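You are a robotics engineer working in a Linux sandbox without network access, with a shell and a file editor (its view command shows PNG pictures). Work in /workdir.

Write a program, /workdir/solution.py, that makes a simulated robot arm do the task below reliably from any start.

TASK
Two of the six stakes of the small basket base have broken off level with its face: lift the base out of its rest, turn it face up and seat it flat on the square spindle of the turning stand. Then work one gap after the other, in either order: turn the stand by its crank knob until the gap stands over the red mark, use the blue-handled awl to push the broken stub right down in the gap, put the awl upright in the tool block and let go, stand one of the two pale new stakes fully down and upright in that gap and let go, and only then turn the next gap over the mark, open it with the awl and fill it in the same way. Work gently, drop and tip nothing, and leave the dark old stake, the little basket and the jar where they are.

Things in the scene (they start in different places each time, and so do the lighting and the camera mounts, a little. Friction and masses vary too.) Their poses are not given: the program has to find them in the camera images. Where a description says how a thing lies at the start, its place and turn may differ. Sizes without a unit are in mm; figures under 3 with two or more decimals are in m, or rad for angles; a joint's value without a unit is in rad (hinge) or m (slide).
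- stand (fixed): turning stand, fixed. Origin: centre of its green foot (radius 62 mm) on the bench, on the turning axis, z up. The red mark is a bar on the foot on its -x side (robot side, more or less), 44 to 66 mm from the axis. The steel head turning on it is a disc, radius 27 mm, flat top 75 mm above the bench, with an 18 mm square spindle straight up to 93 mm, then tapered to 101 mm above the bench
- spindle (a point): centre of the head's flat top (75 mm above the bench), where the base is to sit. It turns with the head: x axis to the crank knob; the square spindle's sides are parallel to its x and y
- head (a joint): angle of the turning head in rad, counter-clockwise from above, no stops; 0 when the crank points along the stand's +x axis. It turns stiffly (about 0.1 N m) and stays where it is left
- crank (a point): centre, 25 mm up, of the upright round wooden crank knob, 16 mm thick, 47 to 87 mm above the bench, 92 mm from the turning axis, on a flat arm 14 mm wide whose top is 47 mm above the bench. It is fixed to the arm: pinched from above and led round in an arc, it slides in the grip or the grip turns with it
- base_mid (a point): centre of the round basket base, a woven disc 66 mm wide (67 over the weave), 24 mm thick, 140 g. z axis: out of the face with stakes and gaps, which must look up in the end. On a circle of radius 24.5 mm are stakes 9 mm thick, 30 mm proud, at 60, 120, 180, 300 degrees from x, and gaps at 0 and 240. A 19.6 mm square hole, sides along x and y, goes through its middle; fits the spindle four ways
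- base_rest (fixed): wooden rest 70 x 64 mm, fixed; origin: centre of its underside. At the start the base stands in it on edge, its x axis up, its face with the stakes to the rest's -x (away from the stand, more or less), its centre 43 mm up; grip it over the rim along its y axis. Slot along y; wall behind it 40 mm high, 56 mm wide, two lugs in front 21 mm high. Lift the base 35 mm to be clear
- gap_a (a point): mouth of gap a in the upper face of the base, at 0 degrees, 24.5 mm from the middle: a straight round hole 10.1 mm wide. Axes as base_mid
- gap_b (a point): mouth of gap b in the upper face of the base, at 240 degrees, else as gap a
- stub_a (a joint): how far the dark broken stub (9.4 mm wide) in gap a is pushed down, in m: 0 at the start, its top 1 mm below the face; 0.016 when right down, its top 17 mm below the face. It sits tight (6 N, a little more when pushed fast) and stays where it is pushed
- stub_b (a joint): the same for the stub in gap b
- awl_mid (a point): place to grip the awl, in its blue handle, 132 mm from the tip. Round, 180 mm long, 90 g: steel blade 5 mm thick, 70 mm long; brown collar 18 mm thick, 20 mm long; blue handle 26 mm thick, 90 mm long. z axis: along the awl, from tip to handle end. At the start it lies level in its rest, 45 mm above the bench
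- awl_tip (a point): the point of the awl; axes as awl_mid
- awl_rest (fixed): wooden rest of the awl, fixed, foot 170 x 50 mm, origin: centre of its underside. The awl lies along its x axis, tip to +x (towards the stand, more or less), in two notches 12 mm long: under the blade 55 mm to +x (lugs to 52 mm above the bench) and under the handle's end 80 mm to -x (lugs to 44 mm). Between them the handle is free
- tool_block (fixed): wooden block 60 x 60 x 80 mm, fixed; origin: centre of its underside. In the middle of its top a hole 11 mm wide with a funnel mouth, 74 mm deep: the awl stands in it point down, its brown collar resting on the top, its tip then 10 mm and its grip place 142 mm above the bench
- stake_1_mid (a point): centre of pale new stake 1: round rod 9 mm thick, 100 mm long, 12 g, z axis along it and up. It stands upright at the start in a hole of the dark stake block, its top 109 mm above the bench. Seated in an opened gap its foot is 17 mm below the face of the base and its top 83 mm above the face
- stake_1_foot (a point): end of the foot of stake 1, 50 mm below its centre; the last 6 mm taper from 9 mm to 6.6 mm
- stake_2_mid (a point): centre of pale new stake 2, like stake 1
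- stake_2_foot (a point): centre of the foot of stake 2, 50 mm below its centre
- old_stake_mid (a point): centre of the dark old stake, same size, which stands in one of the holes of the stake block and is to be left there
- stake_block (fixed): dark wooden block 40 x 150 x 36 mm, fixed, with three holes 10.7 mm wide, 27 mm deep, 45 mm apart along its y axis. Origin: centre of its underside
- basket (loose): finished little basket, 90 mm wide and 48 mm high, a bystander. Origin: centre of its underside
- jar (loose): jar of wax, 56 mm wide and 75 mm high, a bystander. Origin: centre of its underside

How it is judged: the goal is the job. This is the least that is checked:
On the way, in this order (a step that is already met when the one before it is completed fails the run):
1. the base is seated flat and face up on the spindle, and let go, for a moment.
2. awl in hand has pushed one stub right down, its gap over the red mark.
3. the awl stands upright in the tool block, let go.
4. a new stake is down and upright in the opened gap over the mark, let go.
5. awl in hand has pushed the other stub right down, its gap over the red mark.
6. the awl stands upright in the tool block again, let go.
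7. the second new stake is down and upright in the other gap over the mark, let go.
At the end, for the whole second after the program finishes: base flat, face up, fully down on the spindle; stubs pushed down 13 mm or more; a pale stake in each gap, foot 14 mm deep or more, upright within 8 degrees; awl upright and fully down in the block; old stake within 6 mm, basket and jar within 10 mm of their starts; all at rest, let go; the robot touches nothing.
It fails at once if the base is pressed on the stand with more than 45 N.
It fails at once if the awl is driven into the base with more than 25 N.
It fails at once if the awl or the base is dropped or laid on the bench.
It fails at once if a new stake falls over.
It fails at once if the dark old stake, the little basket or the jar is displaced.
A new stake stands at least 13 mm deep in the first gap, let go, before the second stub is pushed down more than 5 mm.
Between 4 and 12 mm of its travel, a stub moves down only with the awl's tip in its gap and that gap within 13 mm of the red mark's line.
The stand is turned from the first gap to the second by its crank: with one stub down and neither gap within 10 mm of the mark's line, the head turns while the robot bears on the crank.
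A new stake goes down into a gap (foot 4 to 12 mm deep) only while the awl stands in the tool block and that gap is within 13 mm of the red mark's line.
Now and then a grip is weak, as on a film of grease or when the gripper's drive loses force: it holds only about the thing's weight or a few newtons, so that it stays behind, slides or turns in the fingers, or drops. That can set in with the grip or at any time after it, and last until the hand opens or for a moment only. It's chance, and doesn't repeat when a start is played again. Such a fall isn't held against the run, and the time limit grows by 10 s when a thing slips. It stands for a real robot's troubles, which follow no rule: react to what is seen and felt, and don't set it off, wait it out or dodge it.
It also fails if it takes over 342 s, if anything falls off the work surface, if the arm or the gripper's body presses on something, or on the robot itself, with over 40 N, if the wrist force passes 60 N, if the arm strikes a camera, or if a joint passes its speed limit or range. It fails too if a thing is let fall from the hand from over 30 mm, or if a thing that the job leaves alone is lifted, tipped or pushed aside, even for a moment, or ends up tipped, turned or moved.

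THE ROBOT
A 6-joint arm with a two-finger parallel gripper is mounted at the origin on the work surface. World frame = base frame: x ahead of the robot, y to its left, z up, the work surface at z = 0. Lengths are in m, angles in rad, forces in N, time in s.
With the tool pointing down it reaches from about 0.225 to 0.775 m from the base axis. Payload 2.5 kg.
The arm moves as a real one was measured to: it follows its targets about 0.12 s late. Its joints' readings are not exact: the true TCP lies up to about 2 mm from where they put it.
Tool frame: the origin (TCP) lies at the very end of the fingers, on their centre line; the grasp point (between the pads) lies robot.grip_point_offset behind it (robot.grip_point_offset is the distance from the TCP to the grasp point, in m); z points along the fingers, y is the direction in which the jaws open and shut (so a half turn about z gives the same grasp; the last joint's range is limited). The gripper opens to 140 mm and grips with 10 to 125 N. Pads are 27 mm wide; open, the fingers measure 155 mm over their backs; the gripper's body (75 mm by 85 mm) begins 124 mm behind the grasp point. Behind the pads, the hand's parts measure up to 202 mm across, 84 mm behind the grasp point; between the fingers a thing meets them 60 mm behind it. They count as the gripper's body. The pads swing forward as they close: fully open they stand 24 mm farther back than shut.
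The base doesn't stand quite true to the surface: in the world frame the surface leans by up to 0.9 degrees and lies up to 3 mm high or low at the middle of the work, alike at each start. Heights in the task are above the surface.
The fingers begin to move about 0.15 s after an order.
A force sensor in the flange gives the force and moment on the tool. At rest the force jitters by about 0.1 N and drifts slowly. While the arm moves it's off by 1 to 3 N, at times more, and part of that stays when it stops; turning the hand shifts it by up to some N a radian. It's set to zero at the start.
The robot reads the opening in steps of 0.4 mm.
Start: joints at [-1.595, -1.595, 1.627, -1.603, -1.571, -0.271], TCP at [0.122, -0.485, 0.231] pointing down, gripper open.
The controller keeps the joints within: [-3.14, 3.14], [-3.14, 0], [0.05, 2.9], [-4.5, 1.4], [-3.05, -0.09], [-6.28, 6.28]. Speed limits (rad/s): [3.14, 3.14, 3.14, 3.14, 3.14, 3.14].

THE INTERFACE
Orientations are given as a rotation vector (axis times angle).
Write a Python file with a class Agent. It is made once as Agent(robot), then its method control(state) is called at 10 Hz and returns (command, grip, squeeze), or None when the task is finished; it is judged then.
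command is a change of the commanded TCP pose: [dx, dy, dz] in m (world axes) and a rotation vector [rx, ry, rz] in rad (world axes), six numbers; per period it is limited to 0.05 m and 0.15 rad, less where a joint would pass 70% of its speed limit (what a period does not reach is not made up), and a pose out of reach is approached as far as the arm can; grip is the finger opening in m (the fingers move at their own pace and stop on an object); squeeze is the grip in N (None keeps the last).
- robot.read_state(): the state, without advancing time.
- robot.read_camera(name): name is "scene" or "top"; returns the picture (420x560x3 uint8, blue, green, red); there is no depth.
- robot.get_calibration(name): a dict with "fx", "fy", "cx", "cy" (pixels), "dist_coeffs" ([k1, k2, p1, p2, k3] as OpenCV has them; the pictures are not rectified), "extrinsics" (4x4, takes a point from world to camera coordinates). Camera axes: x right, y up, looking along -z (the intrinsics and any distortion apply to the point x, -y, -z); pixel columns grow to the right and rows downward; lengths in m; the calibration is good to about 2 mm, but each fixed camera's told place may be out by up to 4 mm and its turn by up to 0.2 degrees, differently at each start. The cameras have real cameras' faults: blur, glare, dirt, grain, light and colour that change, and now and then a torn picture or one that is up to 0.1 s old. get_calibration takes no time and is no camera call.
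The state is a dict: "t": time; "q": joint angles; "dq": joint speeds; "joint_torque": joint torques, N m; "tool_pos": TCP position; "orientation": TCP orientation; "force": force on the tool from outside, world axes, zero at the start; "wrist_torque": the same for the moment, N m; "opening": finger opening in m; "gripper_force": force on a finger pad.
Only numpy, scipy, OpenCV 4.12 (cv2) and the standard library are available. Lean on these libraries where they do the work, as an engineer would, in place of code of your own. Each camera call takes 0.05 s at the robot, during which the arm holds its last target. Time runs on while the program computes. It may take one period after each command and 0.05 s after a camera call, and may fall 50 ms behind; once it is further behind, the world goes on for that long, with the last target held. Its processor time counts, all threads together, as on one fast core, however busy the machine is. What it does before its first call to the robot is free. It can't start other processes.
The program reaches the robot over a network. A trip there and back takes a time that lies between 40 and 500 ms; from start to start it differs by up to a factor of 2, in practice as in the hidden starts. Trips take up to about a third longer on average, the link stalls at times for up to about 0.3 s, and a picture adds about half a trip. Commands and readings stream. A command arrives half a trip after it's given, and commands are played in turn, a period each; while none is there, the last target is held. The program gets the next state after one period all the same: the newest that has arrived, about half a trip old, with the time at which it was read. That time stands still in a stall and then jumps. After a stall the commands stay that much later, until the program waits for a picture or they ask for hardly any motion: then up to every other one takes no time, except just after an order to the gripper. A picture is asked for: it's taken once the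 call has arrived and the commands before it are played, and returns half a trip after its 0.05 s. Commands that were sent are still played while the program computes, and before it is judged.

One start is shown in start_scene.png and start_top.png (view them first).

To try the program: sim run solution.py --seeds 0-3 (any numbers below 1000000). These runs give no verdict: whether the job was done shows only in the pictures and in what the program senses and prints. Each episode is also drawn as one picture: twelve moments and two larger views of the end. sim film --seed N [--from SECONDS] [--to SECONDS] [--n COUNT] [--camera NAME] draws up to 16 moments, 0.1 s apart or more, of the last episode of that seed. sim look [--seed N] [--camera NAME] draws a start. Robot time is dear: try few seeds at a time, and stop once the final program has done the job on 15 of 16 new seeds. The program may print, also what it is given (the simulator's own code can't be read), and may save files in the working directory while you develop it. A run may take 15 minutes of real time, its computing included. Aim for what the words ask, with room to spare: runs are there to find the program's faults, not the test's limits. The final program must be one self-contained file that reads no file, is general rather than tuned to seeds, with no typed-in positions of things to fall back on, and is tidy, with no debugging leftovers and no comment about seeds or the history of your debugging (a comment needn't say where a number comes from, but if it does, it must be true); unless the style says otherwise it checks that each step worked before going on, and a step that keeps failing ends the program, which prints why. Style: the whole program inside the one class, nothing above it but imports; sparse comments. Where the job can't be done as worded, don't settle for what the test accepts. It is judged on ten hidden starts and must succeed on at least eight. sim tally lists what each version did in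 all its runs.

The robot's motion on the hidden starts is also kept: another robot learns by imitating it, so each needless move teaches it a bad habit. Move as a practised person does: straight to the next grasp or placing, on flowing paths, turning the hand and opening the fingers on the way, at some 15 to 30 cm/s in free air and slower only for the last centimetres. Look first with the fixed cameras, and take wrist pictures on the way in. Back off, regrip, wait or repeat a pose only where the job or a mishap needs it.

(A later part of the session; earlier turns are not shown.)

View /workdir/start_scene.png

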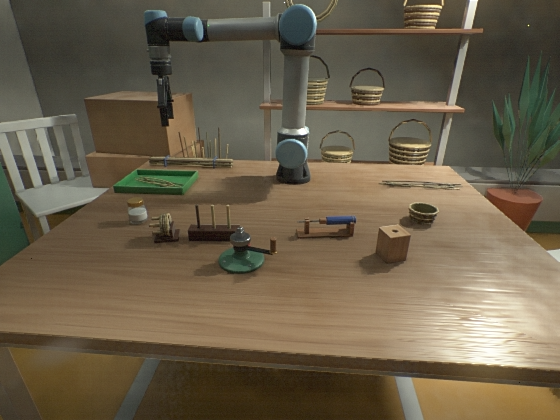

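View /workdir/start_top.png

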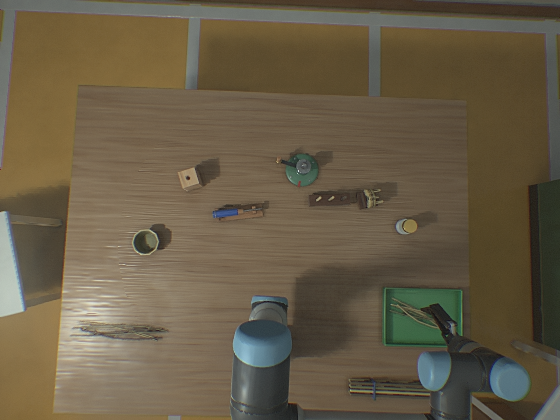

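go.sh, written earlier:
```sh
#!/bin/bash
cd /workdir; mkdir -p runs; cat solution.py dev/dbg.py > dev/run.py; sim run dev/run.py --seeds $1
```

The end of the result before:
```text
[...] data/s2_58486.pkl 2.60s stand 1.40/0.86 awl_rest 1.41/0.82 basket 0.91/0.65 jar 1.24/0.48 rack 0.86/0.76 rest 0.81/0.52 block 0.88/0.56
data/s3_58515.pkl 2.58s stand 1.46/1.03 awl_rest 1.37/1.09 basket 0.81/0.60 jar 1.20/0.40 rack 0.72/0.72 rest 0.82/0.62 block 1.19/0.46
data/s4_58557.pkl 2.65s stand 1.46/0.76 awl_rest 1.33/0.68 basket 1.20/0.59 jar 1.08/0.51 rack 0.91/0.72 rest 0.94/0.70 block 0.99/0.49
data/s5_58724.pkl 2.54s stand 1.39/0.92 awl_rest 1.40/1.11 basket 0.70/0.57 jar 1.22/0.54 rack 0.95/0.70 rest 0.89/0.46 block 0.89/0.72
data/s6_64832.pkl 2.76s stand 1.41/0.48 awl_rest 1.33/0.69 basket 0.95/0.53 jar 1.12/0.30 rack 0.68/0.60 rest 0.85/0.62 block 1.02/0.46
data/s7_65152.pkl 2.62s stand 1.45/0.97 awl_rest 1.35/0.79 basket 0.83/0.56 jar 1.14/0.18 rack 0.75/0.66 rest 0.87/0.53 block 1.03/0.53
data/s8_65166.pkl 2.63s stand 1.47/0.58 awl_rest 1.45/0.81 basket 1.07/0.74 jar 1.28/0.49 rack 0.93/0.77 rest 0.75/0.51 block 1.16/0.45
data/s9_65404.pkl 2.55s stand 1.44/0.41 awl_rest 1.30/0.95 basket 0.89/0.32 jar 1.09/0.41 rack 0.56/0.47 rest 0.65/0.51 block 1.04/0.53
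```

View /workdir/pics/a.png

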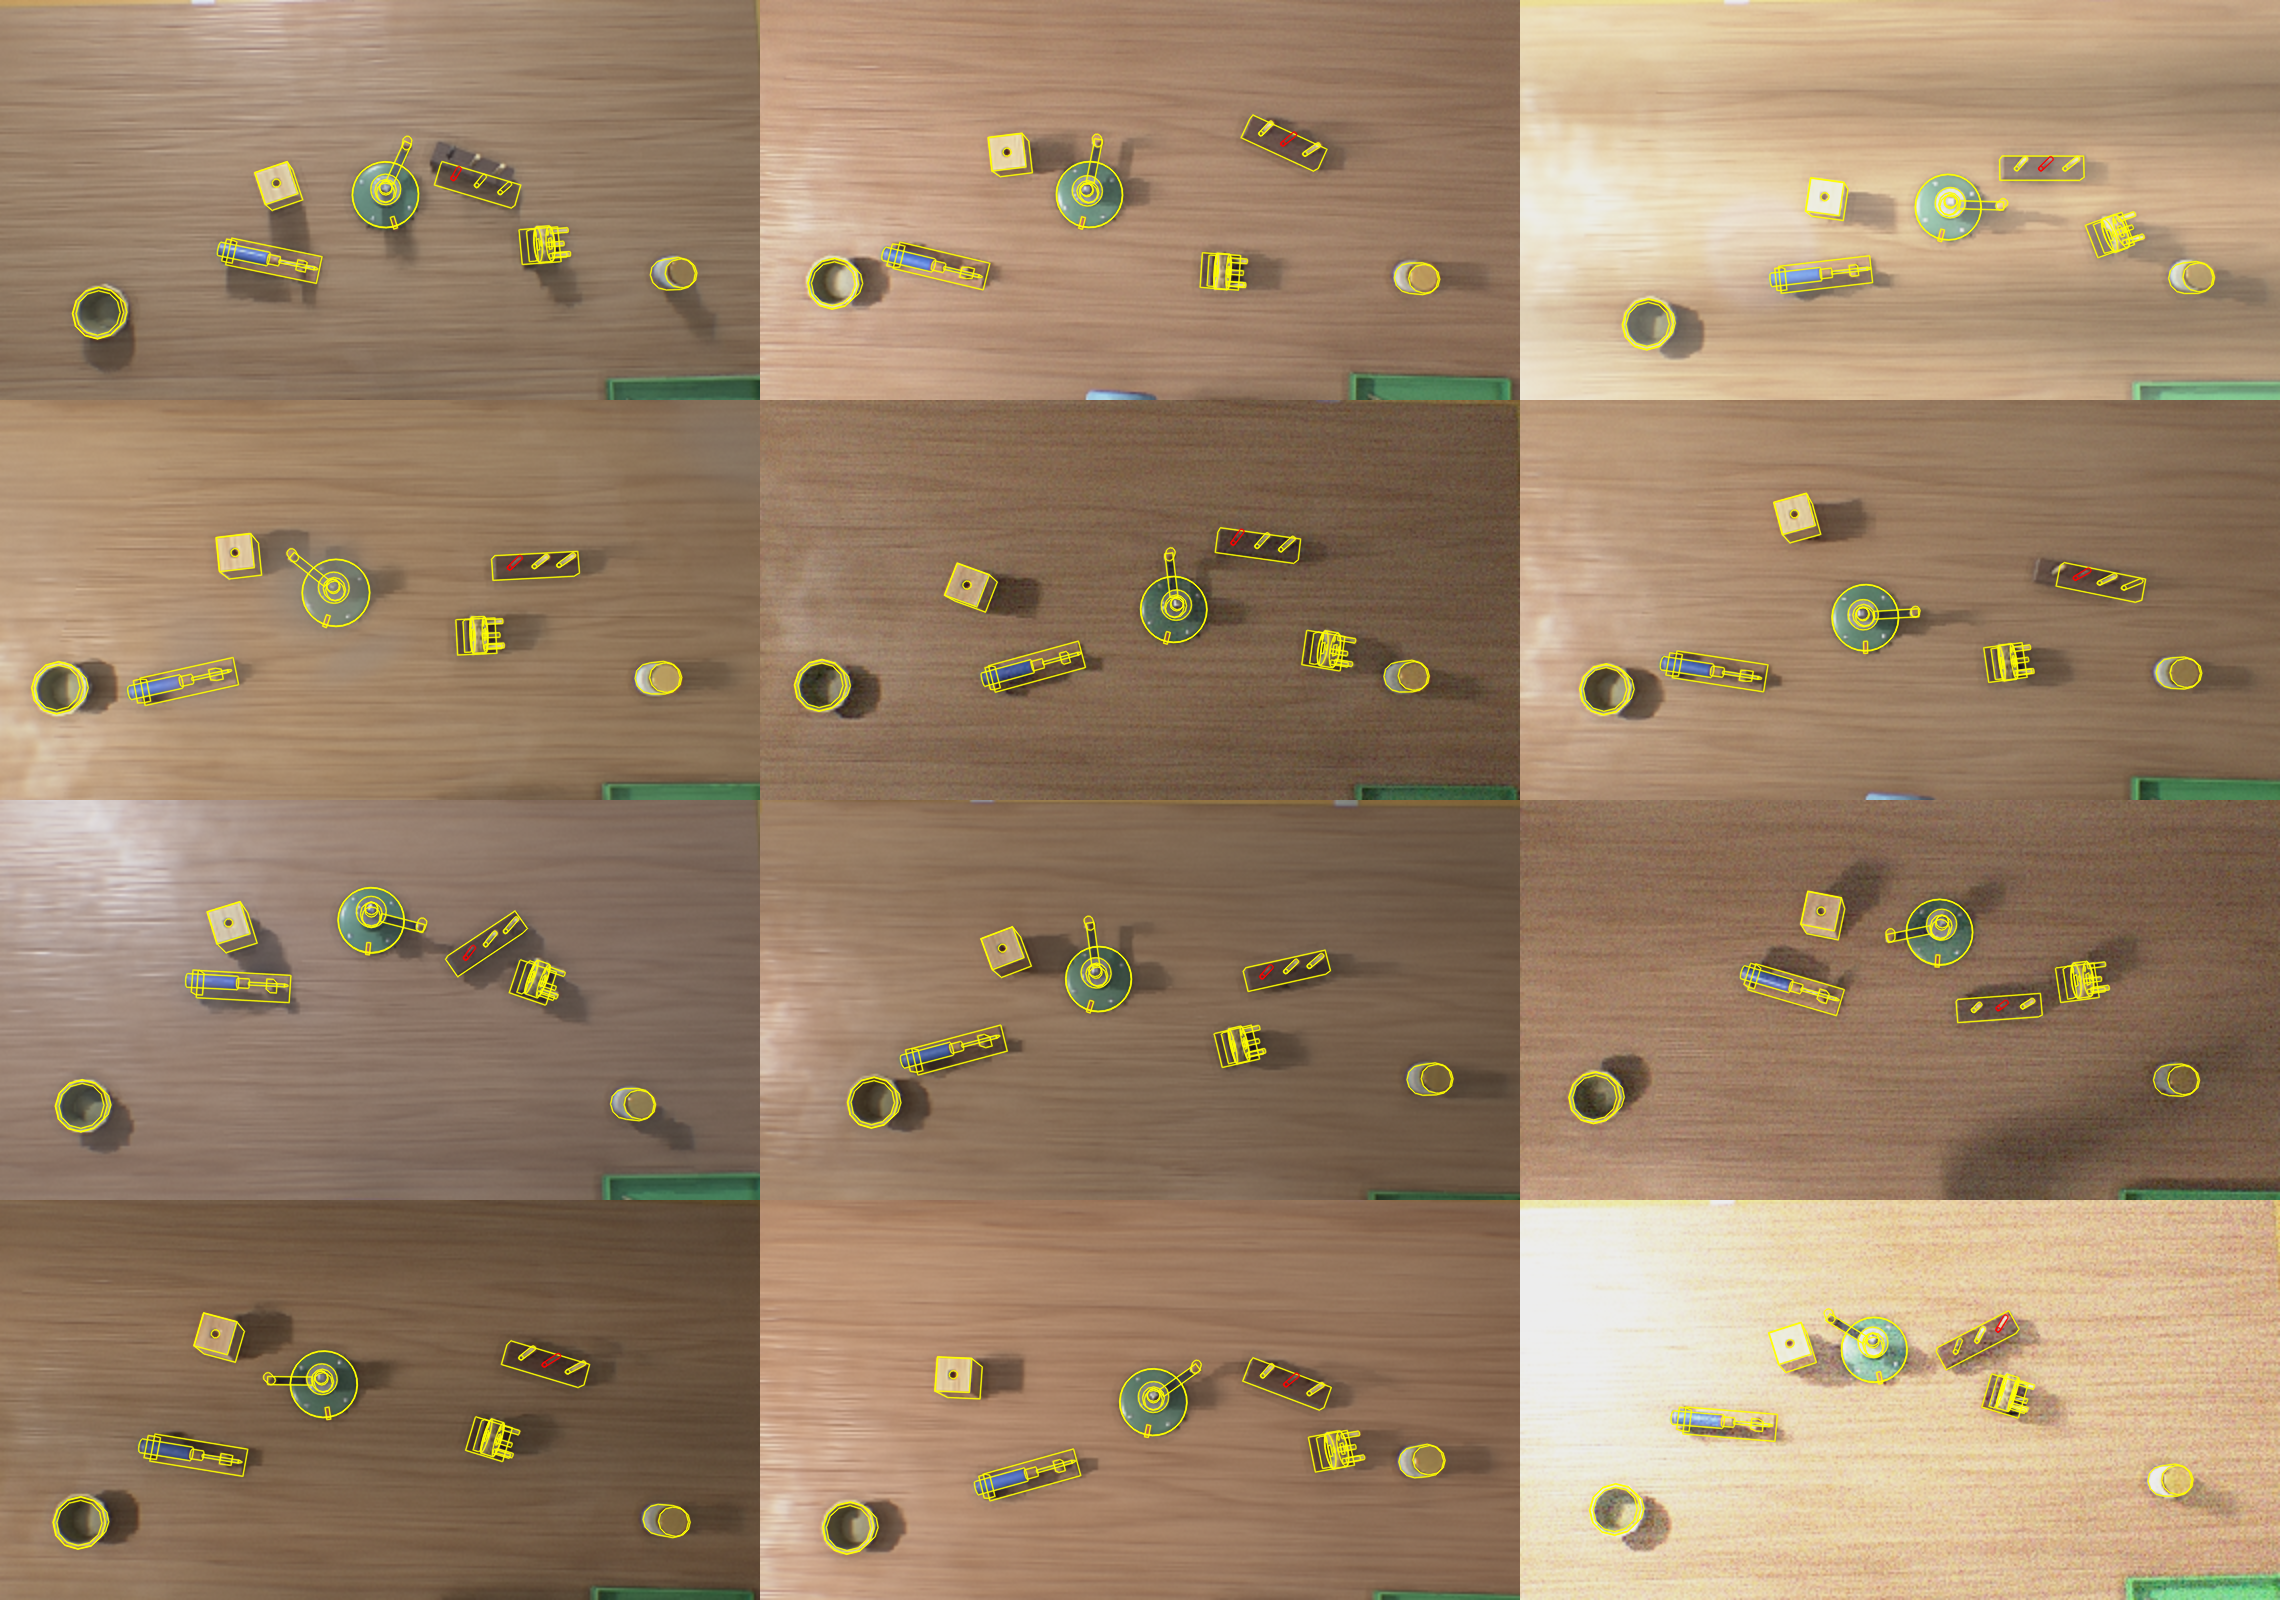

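```bash
cd /workdir; python3 - <<'E'
s=open('solution.py').read()
a=s.index("    def survey(self):"); b=s.index("    def align_cameras")
s=s[:a]+'''    def survey(self):
        """Finds every thing in both cameras and brings the cameras into agreement."""
        pics = self.pictures(("top", "scene"), 3)
        feats = {name: self.features(pic) for name, pic in pics.items()}
        free = dict(feats)
        kinds = dict(
            stand=(self.stand_parts(), [0]),
            awl_rest=(self.parts("awl_rest") + self.put(self.awl_in_rest(), self.parts("awl")), range(0, 360, 20)),
            basket=(self.parts("basket"), [0]),
            jar=(self.parts("jar"), [0]),
            rack=(self.parts("rack") + self.rack_stakes(None), range(0, 180, 15)),
            rest=(self.parts("rest") + self.put(self.base_in_rest(), self.parts("base")), range(0, 360, 20)),
            block=(self.parts("block"), range(0, 90, 23)))
        places, models = {}, {}
        for name, (parts, yaws) in kinds.items():
            towards = places["stand"][:2] if name in ("awl_rest", "rest") else None
            score, places[name] = self.search(free, parts, np.radians(yaws), towards)
            self.note("found", name, places[name], score)
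            models[name] = lambda x, parts=parts: self.put(self.flat(*x[:3]), parts)
            if name == "stand":
                point, parts = np.r_[places[name][:2], 40], models[name](places[name])
                sightings = [(n, 0, self.project(cam, point) + self.match(cam, feats[n], parts, 7)[1]) for n, cam in self.cams.items()]
                places[name][:2] = self.align_cameras(sightings, [point[:2]])[0]
            free["top"] = free["top"] * (1 - self.mask(self.cams["top"], models[name](places[name]), (0, 0, 560, 420), 2))[..., None]

        axis, circle = self.flat(*places["stand"][:2], 0), np.radians(np.arange(0, 360, 6))
        mark = circle[self.choose(feats, [self.put(axis, self.stand_parts(None, a)) for a in circle], ("top",))]
        crank = circle[self.choose(feats, [self.put(axis, self.stand_parts(a, mark)) for a in circle], self.cams)]
        places["stand"] = np.r_[places["stand"][:2], crank, mark]
        models["stand"] = lambda x: self.put(self.flat(*x[:2], 0), self.stand_parts(*x[2:]))

        def refit(name, names, rounds):
            front = [p for n in places if places[n][0] > places[name][0] for p in models[n](places[n])]
            views = [(self.cams[n], pics[n], front if n == "scene" else []) for n in names]
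            steps = np.array([1, 1, 0.02, 0.03])[:len(places[name])]
            return self.fit(views, models[name], places[name], steps, 4 * steps, rounds)

        def rack(x, old):
            return self.put(self.flat(*x), self.parts("rack") + self.rack_stakes(old))
        fitted = ("stand", "awl_rest", "rack", "rest", "block")
        for name in fitted:
            places[name] = refit(name, self.cams, 5)[0]
        old = self.choose(feats, [rack(places["rack"], i) for i in range(3)], self.cams)
        models["rack"] = lambda x: rack(x, old)
        sightings = [(n, k, self.project(self.cams[n], np.r_[refit(name, [n], 4)[0][:2], 40]))
                     for k, name in enumerate(fitted) for n in self.cams]
        for name, xy in zip(fitted, self.align_cameras(sightings, [places[name][:2] for name in fitted])):
            places[name][:2] = xy
            places[name], quality = refit(name, self.cams, 4)
            self.note("fitted", name, places[name], quality)
            if quality < 0.4:
                raise self.Failure(f"the {name} cannot be made out in the pictures")

        self.crank, self.mark = places["stand"][2:]
        self.things = {name: self.flat(*x[:2], 0 if name == "stand" else x[2]) for name, x in places.items()}
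        self.things["base"] = self.things["rest"] @ self.base_in_rest()
        self.things["awl"] = self.things["awl_rest"] @ self.awl_in_rest()
        holes = [self.things["rack"] @ self.pose((0, y, 9)) for y in (-45, 0, 45)]
        self.things["old"] = holes.pop(old)
        self.things["stake_1"], self.things["stake_2"] = sorted(holes, key=lambda T: np.linalg.norm(T[:3, 3] - axis[:3, 3]))

'''+s[b:]
a=s.index("    def match(self"); b=s.index("    def choose(self")
s=s[:a]+'''    def likeness(self, cam, feat, parts, reach):
        """Correlation of the painted parts with a picture for all shifts within `reach`, and the first shift."""
        x, y, w, h = window = self.window(cam, parts, 4)
        painted = self.painted(cam, parts, window)
        support = cv2.dilate(np.float32(painted.any(2)), np.ones((3, 3)))
        template = self.unshade(cv2.GaussianBlur(painted, (0, 0), 0.5)) * support[..., None]
        rx, ry = np.broadcast_to(reach, 2)
        x0, y0 = max(x - rx, 0), max(y - ry, 0)
        patch = self.unshade(feat[y0:y + h + ry, x0:x + w + rx])
        energy, own = cv2.matchTemplate((patch ** 2).sum(2), support, cv2.TM_CCORR), (template ** 2).sum() + 1e-3
        return cv2.matchTemplate(patch, template, cv2.TM_CCORR) / np.sqrt(own * (energy + 0.1 * own)), np.array([x0 - x, y0 - y], float)

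    def match(self, cam, feat, parts, reach):
        scores, first = self.likeness(cam, feat, parts, reach)
        _, score, _, at = cv2.minMaxLoc(scores)
        return score, first + at

    def match_both(self, feats, parts, moves):
        """Best summed likeness in the cameras over a grid of moves of the parts, and that move."""
        middle, total = np.vstack([v[:-1] for _, v in parts]).mean(0), 0
        for name, feat in feats.items():
            cam = self.cams[name]
            shifts = self.project(cam, middle + moves) - self.project(cam, middle)
            scores, first = self.likeness(cam, feat, parts, np.int32(abs(shifts).max((0, 1))) + 2)
            total = total + cv2.remap(scores, np.float32(shifts - first), None, cv2.INTER_LINEAR)
        _, score, _, (j, i) = cv2.minMaxLoc(total)
        return score / len(feats), moves[i, j]

    @staticmethod
    def grid(u, v, reach, step):
        s = np.arange(-reach, reach + 1, step)
        return s[:, None, None] * np.array(u, float) + s[None, :, None] * np.array(v, float)

'''+s[b:]
s=s.replace('''            dx, dy = self.match(cam, feats[name], options[0], 6)[1].astype(int)
            patch = self.unshade(feats[name][y + dy:y + dy + h, x + dx:x + dx + w]).ravel()
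''','''            patch = self.unshade(feats[name][y:y + h, x:x + w]).ravel()
''')
a=s.index("    def search(self"); b=s.index("    def fit(self")
s=s[:a]+'''    def search(self, feats, parts, yaws, towards=None):
        """Score and place (x, y, yaw) at which the parts look most like the pictures, anywhere in reach."""
        def facing(point, yaw, least):
            return towards is None or np.cos(yaw - np.arctan2(*(towards - point[:2])[::-1])) > least
        top, z = self.cams["top"], np.vstack([v[:-1] for _, v in parts])[:, 2].mean()
        rough, found = [], []
        for y in (-420, -140, 140, 420):
            middle = np.array([530, y, z])
            for yaw in (a for a in yaws if facing(middle, a, -0.4)):
                score, shift = self.match(top, feats["top"], self.put(self.flat(530, y, yaw), parts), (42, 70))
                rough.append((score, self.slide(top, middle, shift)[:2], yaw))
        moves = self.grid((1, 0, 0), (0, 1, 0), 48, 3)
        for _, point, yaw in sorted((c for c in rough if facing(*c[1:], 0)), key=lambda c: -c[0])[:8]:
            for a in yaw + np.array((-0.13, 0, 0.13) if len(yaws) > 1 else (0,)):
                score, move = self.match_both(feats, self.put(self.flat(*point, a), parts), moves)
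                found.append((score, np.r_[point + move[:2], a]))
        found.sort(key=lambda c: -c[0])
        self.note("second", [c[0] for c in found if np.linalg.norm(c[1][:2] - found[0][1][:2]) > 30][:1])
        return found[0]

'''+s[b:]
open('solution.py','w').write(s)
E
OMP_NUM_THREADS=1 python3 dev/off.py
```

View /workdir/pics/a.png

```text
data/s0_37089.pkl 2.32s stand 0.85/0.32 awl_rest 0.85/0.59 basket 0.74/0.29 jar 0.73/0.24 rack 0.52/0.44 rest 0.55/0.35 block 0.51/0.42
    [ 0.8 -0.4  0.6 -2.5 -0.5  0.2 -0.4  0.6  0.7 -0.6  0.5 -2.4 -1.   0.4 -0.8  0.2  0.2  0.2  0.1  0.2] [0.92 0.92 0.97 0.84 0.97]
data/s10_70277.pkl 2.41s stand 0.85/0.24 awl_rest 0.83/0.57 basket 0.57/0.37 jar 0.76/0.14 rack 0.52/0.44 rest 0.51/0.27 block 0.78/0.25
    [ 0.5 -0.2  0.4 -0.4 -0.   0.3 -0.   0.9  0.3 -0.7  0.2 -0.9 -1.1  0.4 -1.   0.5  0.1 -0.   0.1 -0.1] [0.91 0.88 0.93 0.83 0.97]
data/s11_70733.pkl 2.44s stand 0.89/0.31 awl_rest 0.85/0.69 basket 0.65/0.32 jar 0.69/0.17 rack 0.51/0.34 rest 0.44/0.30 block 0.72/0.28
    [ 0.2 -0.2  0.2 -0.2 -0.7  0.4 -0.6  1.7 -0.5 -0.4 -0.3 -0.9  0.4  0.1  0.3  2.8  0.5 -0.1  0.4 -0.2] [0.92 0.89 0.95 0.71 0.96]
data/s1_37103.pkl 2.39s stand 0.83/0.26 awl_rest 0.80/0.59 basket 0.54/0.49 jar 0.76/0.17 rack 0.50/0.38 rest 0.59/0.40 block 0.68/0.32
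    [ 1.1 -0.1  0.7 -0.1 -0.4  0.3 -0.4  1.5  0.2 -0.7  0.2 -1.6 -1.4  0.6 -1.   0.8  0.3 -0.1  0.2 -0.2] [0.92 0.9  0.96 0.84 0.95]
data/s2_58486.pkl 2.45s stand 0.86/0.29 awl_rest 0.85/0.60 basket 0.56/0.37 jar 0.71/0.28 rack 0.41/0.27 rest 0.39/0.28 block 0.56/0.28
    [ 0.4 -0.2  0.3 -0.3 -0.7  0.3 -0.6  2.   0.  -0.6  0.  -1.9 -2.2  0.4 -0.6  0.5  1.   0.2  0.7 -0.1] [0.88 0.86 0.94 0.84 0.95]
data/s3_58515.pkl 2.24s stand 0.91/0.24 awl_rest 0.84/0.59 basket 0.49/0.35 jar 0.71/0.11 rack 0.40/0.37 rest 0.44/0.29 block 0.75/0.25
    [ 2.3 -0.1  0.5 -0.2  0.2  0.4  0.2  0.8 -0.3 -0.2 -0.3 -0.5 -0.3  0.4 -0.3  0.8 -0.2 -0.6 -0.1 -0.8] [0.9  0.92 0.94 0.78 0.94]
data/s4_58557.pkl 2.50s stand 0.91/0.46 awl_rest 0.80/0.59 basket 0.74/0.35 jar 0.64/0.31 rack 0.51/0.38 rest 0.54/0.36 block 0.59/0.25
    [ 0.6 -0.5  0.4 -2.6 -0.3  0.5 -0.3  1.3  0.4 -0.5  0.4 -2.6 -0.7  0.6 -0.6  0.5  0.  -0.2  0.  -0.2] [0.89 0.91 0.91 0.85 0.97]
data/s5_58724.pkl 2.41s stand 0.85/0.24 awl_rest 0.85/0.60 basket 0.45/0.40 jar 0.75/0.28 rack 0.54/0.47 rest 0.52/0.25 block 0.56/0.39
    [ 1.3 -0.2  0.7 -0.3 -0.3  0.2 -0.2  2.6  0.2 -0.7  0.2 -1.3 -0.5  0.5 -0.4  1.9 -0.3 -0.  -0.2  0.1] [0.91 0.86 0.94 0.75 0.93]
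data/s6_64832.pkl 2.44s stand 0.86/0.27 awl_rest 0.79/0.56 basket 0.59/0.34 jar 0.69/0.18 rack 0.38/0.29 rest 0.49/0.25 block 0.64/0.25
    [ 0.9 -0.8  0.6 -0.8 -0.2  0.4 -0.1  0.6  0.8 -0.7  0.7 -1.1 -1.6  1.  -0.8  0.9 -0.5  0.1 -0.4  0.2] [0.94 0.89 0.96 0.79 0.96]
data/s7_65152.pkl 2.24s stand 0.90/0.24 awl_rest 0.80/0.51 basket 0.43/0.26 jar 0.69/0.15 rack 0.41/0.34 rest 0.48/0.28 block 0.67/0.20
    [ 1.3 -0.1  0.8 -0.2  0.1  0.4  0.1  1.1  0.1 -0.3  0.1 -0.4 -1.5  0.5 -0.9  0.5 -0.2 -0.6 -0.1 -0.8] [0.94 0.86 0.94 0.84 0.96]
data/s8_65166.pkl 2.26s stand 0.92/0.32 awl_rest 0.88/0.64 basket 0.69/0.42 jar 0.79/0.37 rack 0.47/0.37 rest 0.36/0.20 block 0.74/0.21
    [ 1.7 -0.   0.7  0.  -0.9  0.1 -0.8  2.3  0.1 -0.2  0.1 -0.3 -0.4  0.2 -0.4  0.1  0.2 -0.2  0.2 -0.4] [0.92 0.91 0.92 0.85 0.96]
data/s9_65404.pkl 2.29s stand 0.90/0.22 awl_rest 0.78/0.59 basket 0.55/0.16 jar 0.65/0.20 rack 0.36/0.34 rest 0.36/0.24 block 0.60/0.29
    [ 1.1 -0.1  0.7 -0.  -0.4  0.1 -0.3  0.2 -0.2 -0.4 -0.1 -0.7 -0.7  0.3 -0.5  0.2  0.3  0.2  0.2  0.2] [0.93 0.85 0.94 0.82 0.93]
```

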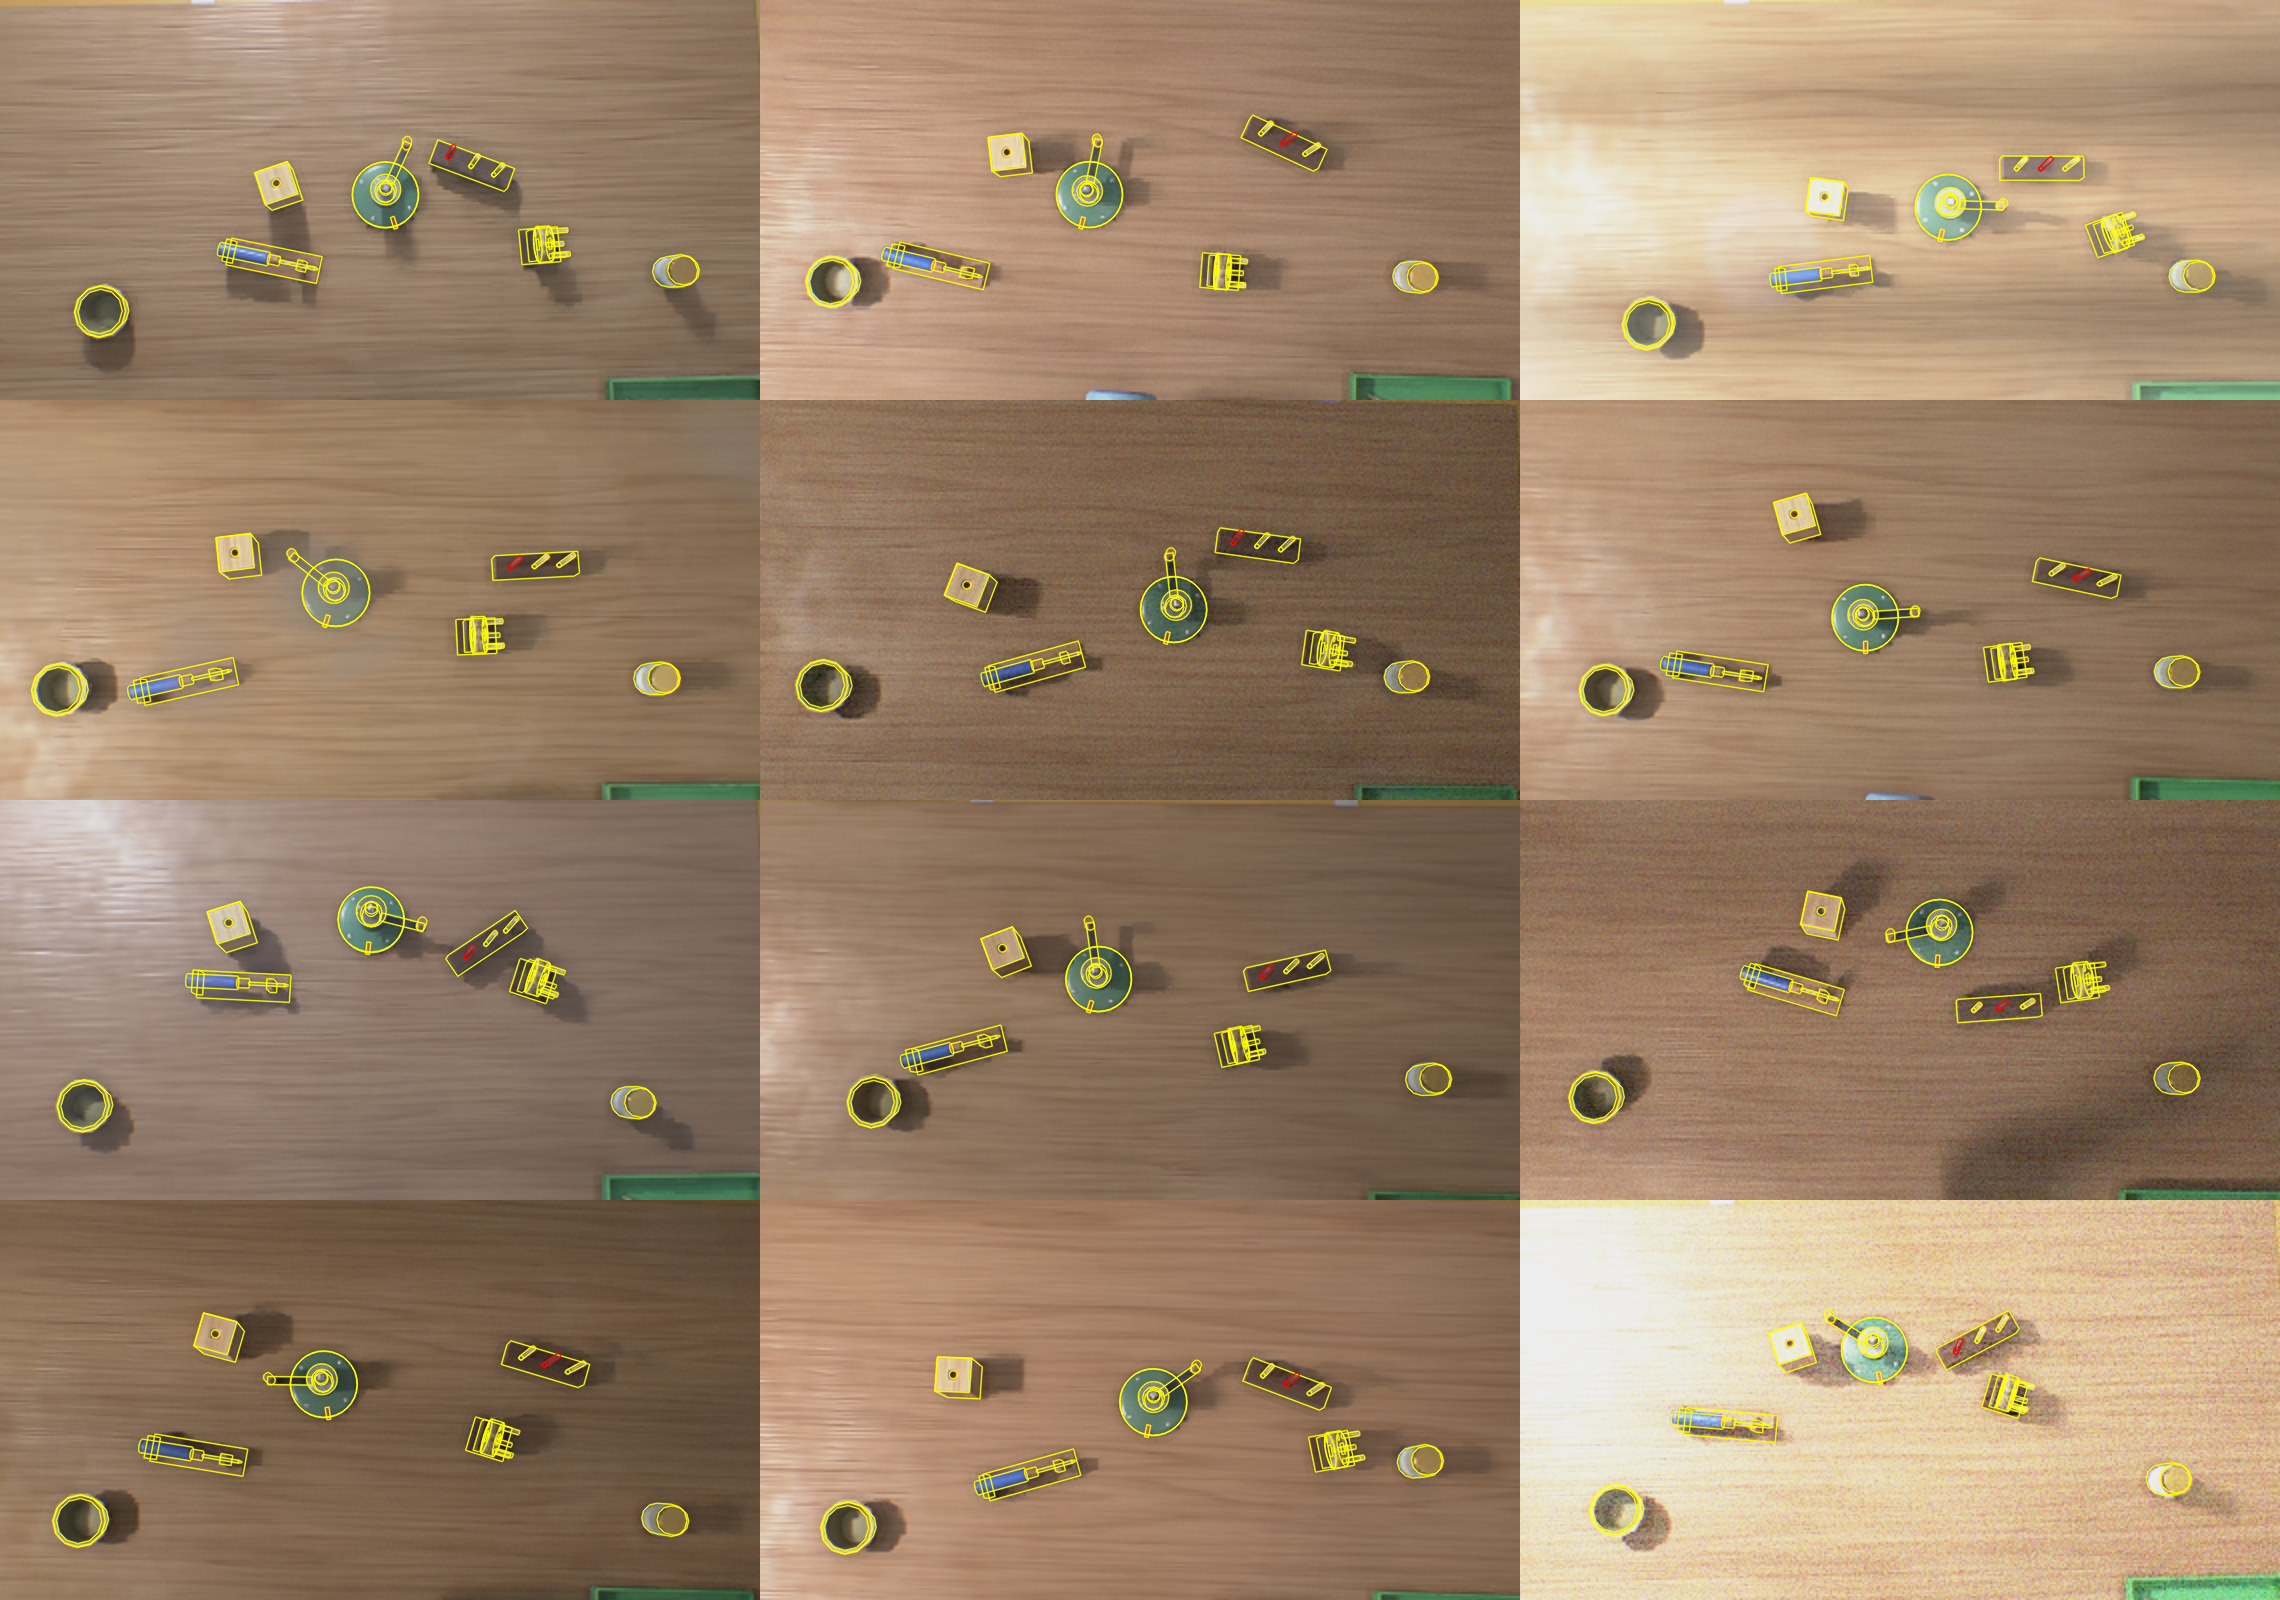

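```bash
cd /workdir; python3 - <<'E'
s=open('solution.py').read()
s=s.replace("        self.register_hand()\n","        yield from self.wait(2)\n        self.register_hand()\n").replace("        self.inspect()\n","        yield from self.wait(2)\n        self.inspect()\n")
open('solution.py','w').write(s)
E
./go.sh 1
```

```text
seed 1: ran (107.47 s, 3.1 s of it while the program computed)
  peaks (forces smoothed over 0.04 s; joint_speed as a share of its limit): {'wrist_N': 35.81, 'joint_speed': 0.65}
  printed:
    6.2 hand [-0.07 -3.45  0.  ] [-2.    3.74 -0.15] 0.94
    8.0 closed 0.07 22.62
    10.8 inspect base [ 1.35  0.11  4.14 -0.03] 0.88
    /workdir/runs/r_81880.pkl
    16.1 base seated 86.12
    16.4 turn 41.04
    19.0 closed 0.01 15.02
    24.3 base [-0.78  0.51 -0.03] 0.9
    25.0 closed 0.02 21.15
    27.6 inspect awl [-0.02  1.33 -0.87 -0.  ] 0.91
    37.0 awl pushed 79.68
    41.5 awl stood 9.39
    44.6 base [-0.21  0.07 -0.  ] 0.9
    45.2 closed 0.01 21.03
    47.1 inspect stake_1 [-1.28 -0.1   0.53 -0.01] 0.94
    50.8 stake 0 0 98.0
    53.4 stake 2.2 0.0 98.18
    58.2 stake -2.2 0.0 81.33
    58.6 turn 121.88
    61.3 closed 0.01 15.07
    70.1 base [ 0.96  1.94 -0.04] 0.81
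    70.8 closed 0.02 22.68
    73.0 inspect awl [-0.16  1.97  0.67 -0.  ] 0.92
    82.3 awl pushed 79.84
    86.9 awl stood 9.44
    90.3 base [-1.48  0.08  0.02] 0.9
    91.0 closed 0.01 21.11
    92.9 inspect stake_2 [-2.12  0.09 -0.52  0.01] 0.9
    96.2 stake 0 0 99.1
    99.5 stake 2.2 0.0 99.02
    104.0 stake -2.2 0.0 82.25
seed 1 drawn, picture: /workdir/pics/film_15_1.png
1 run
```

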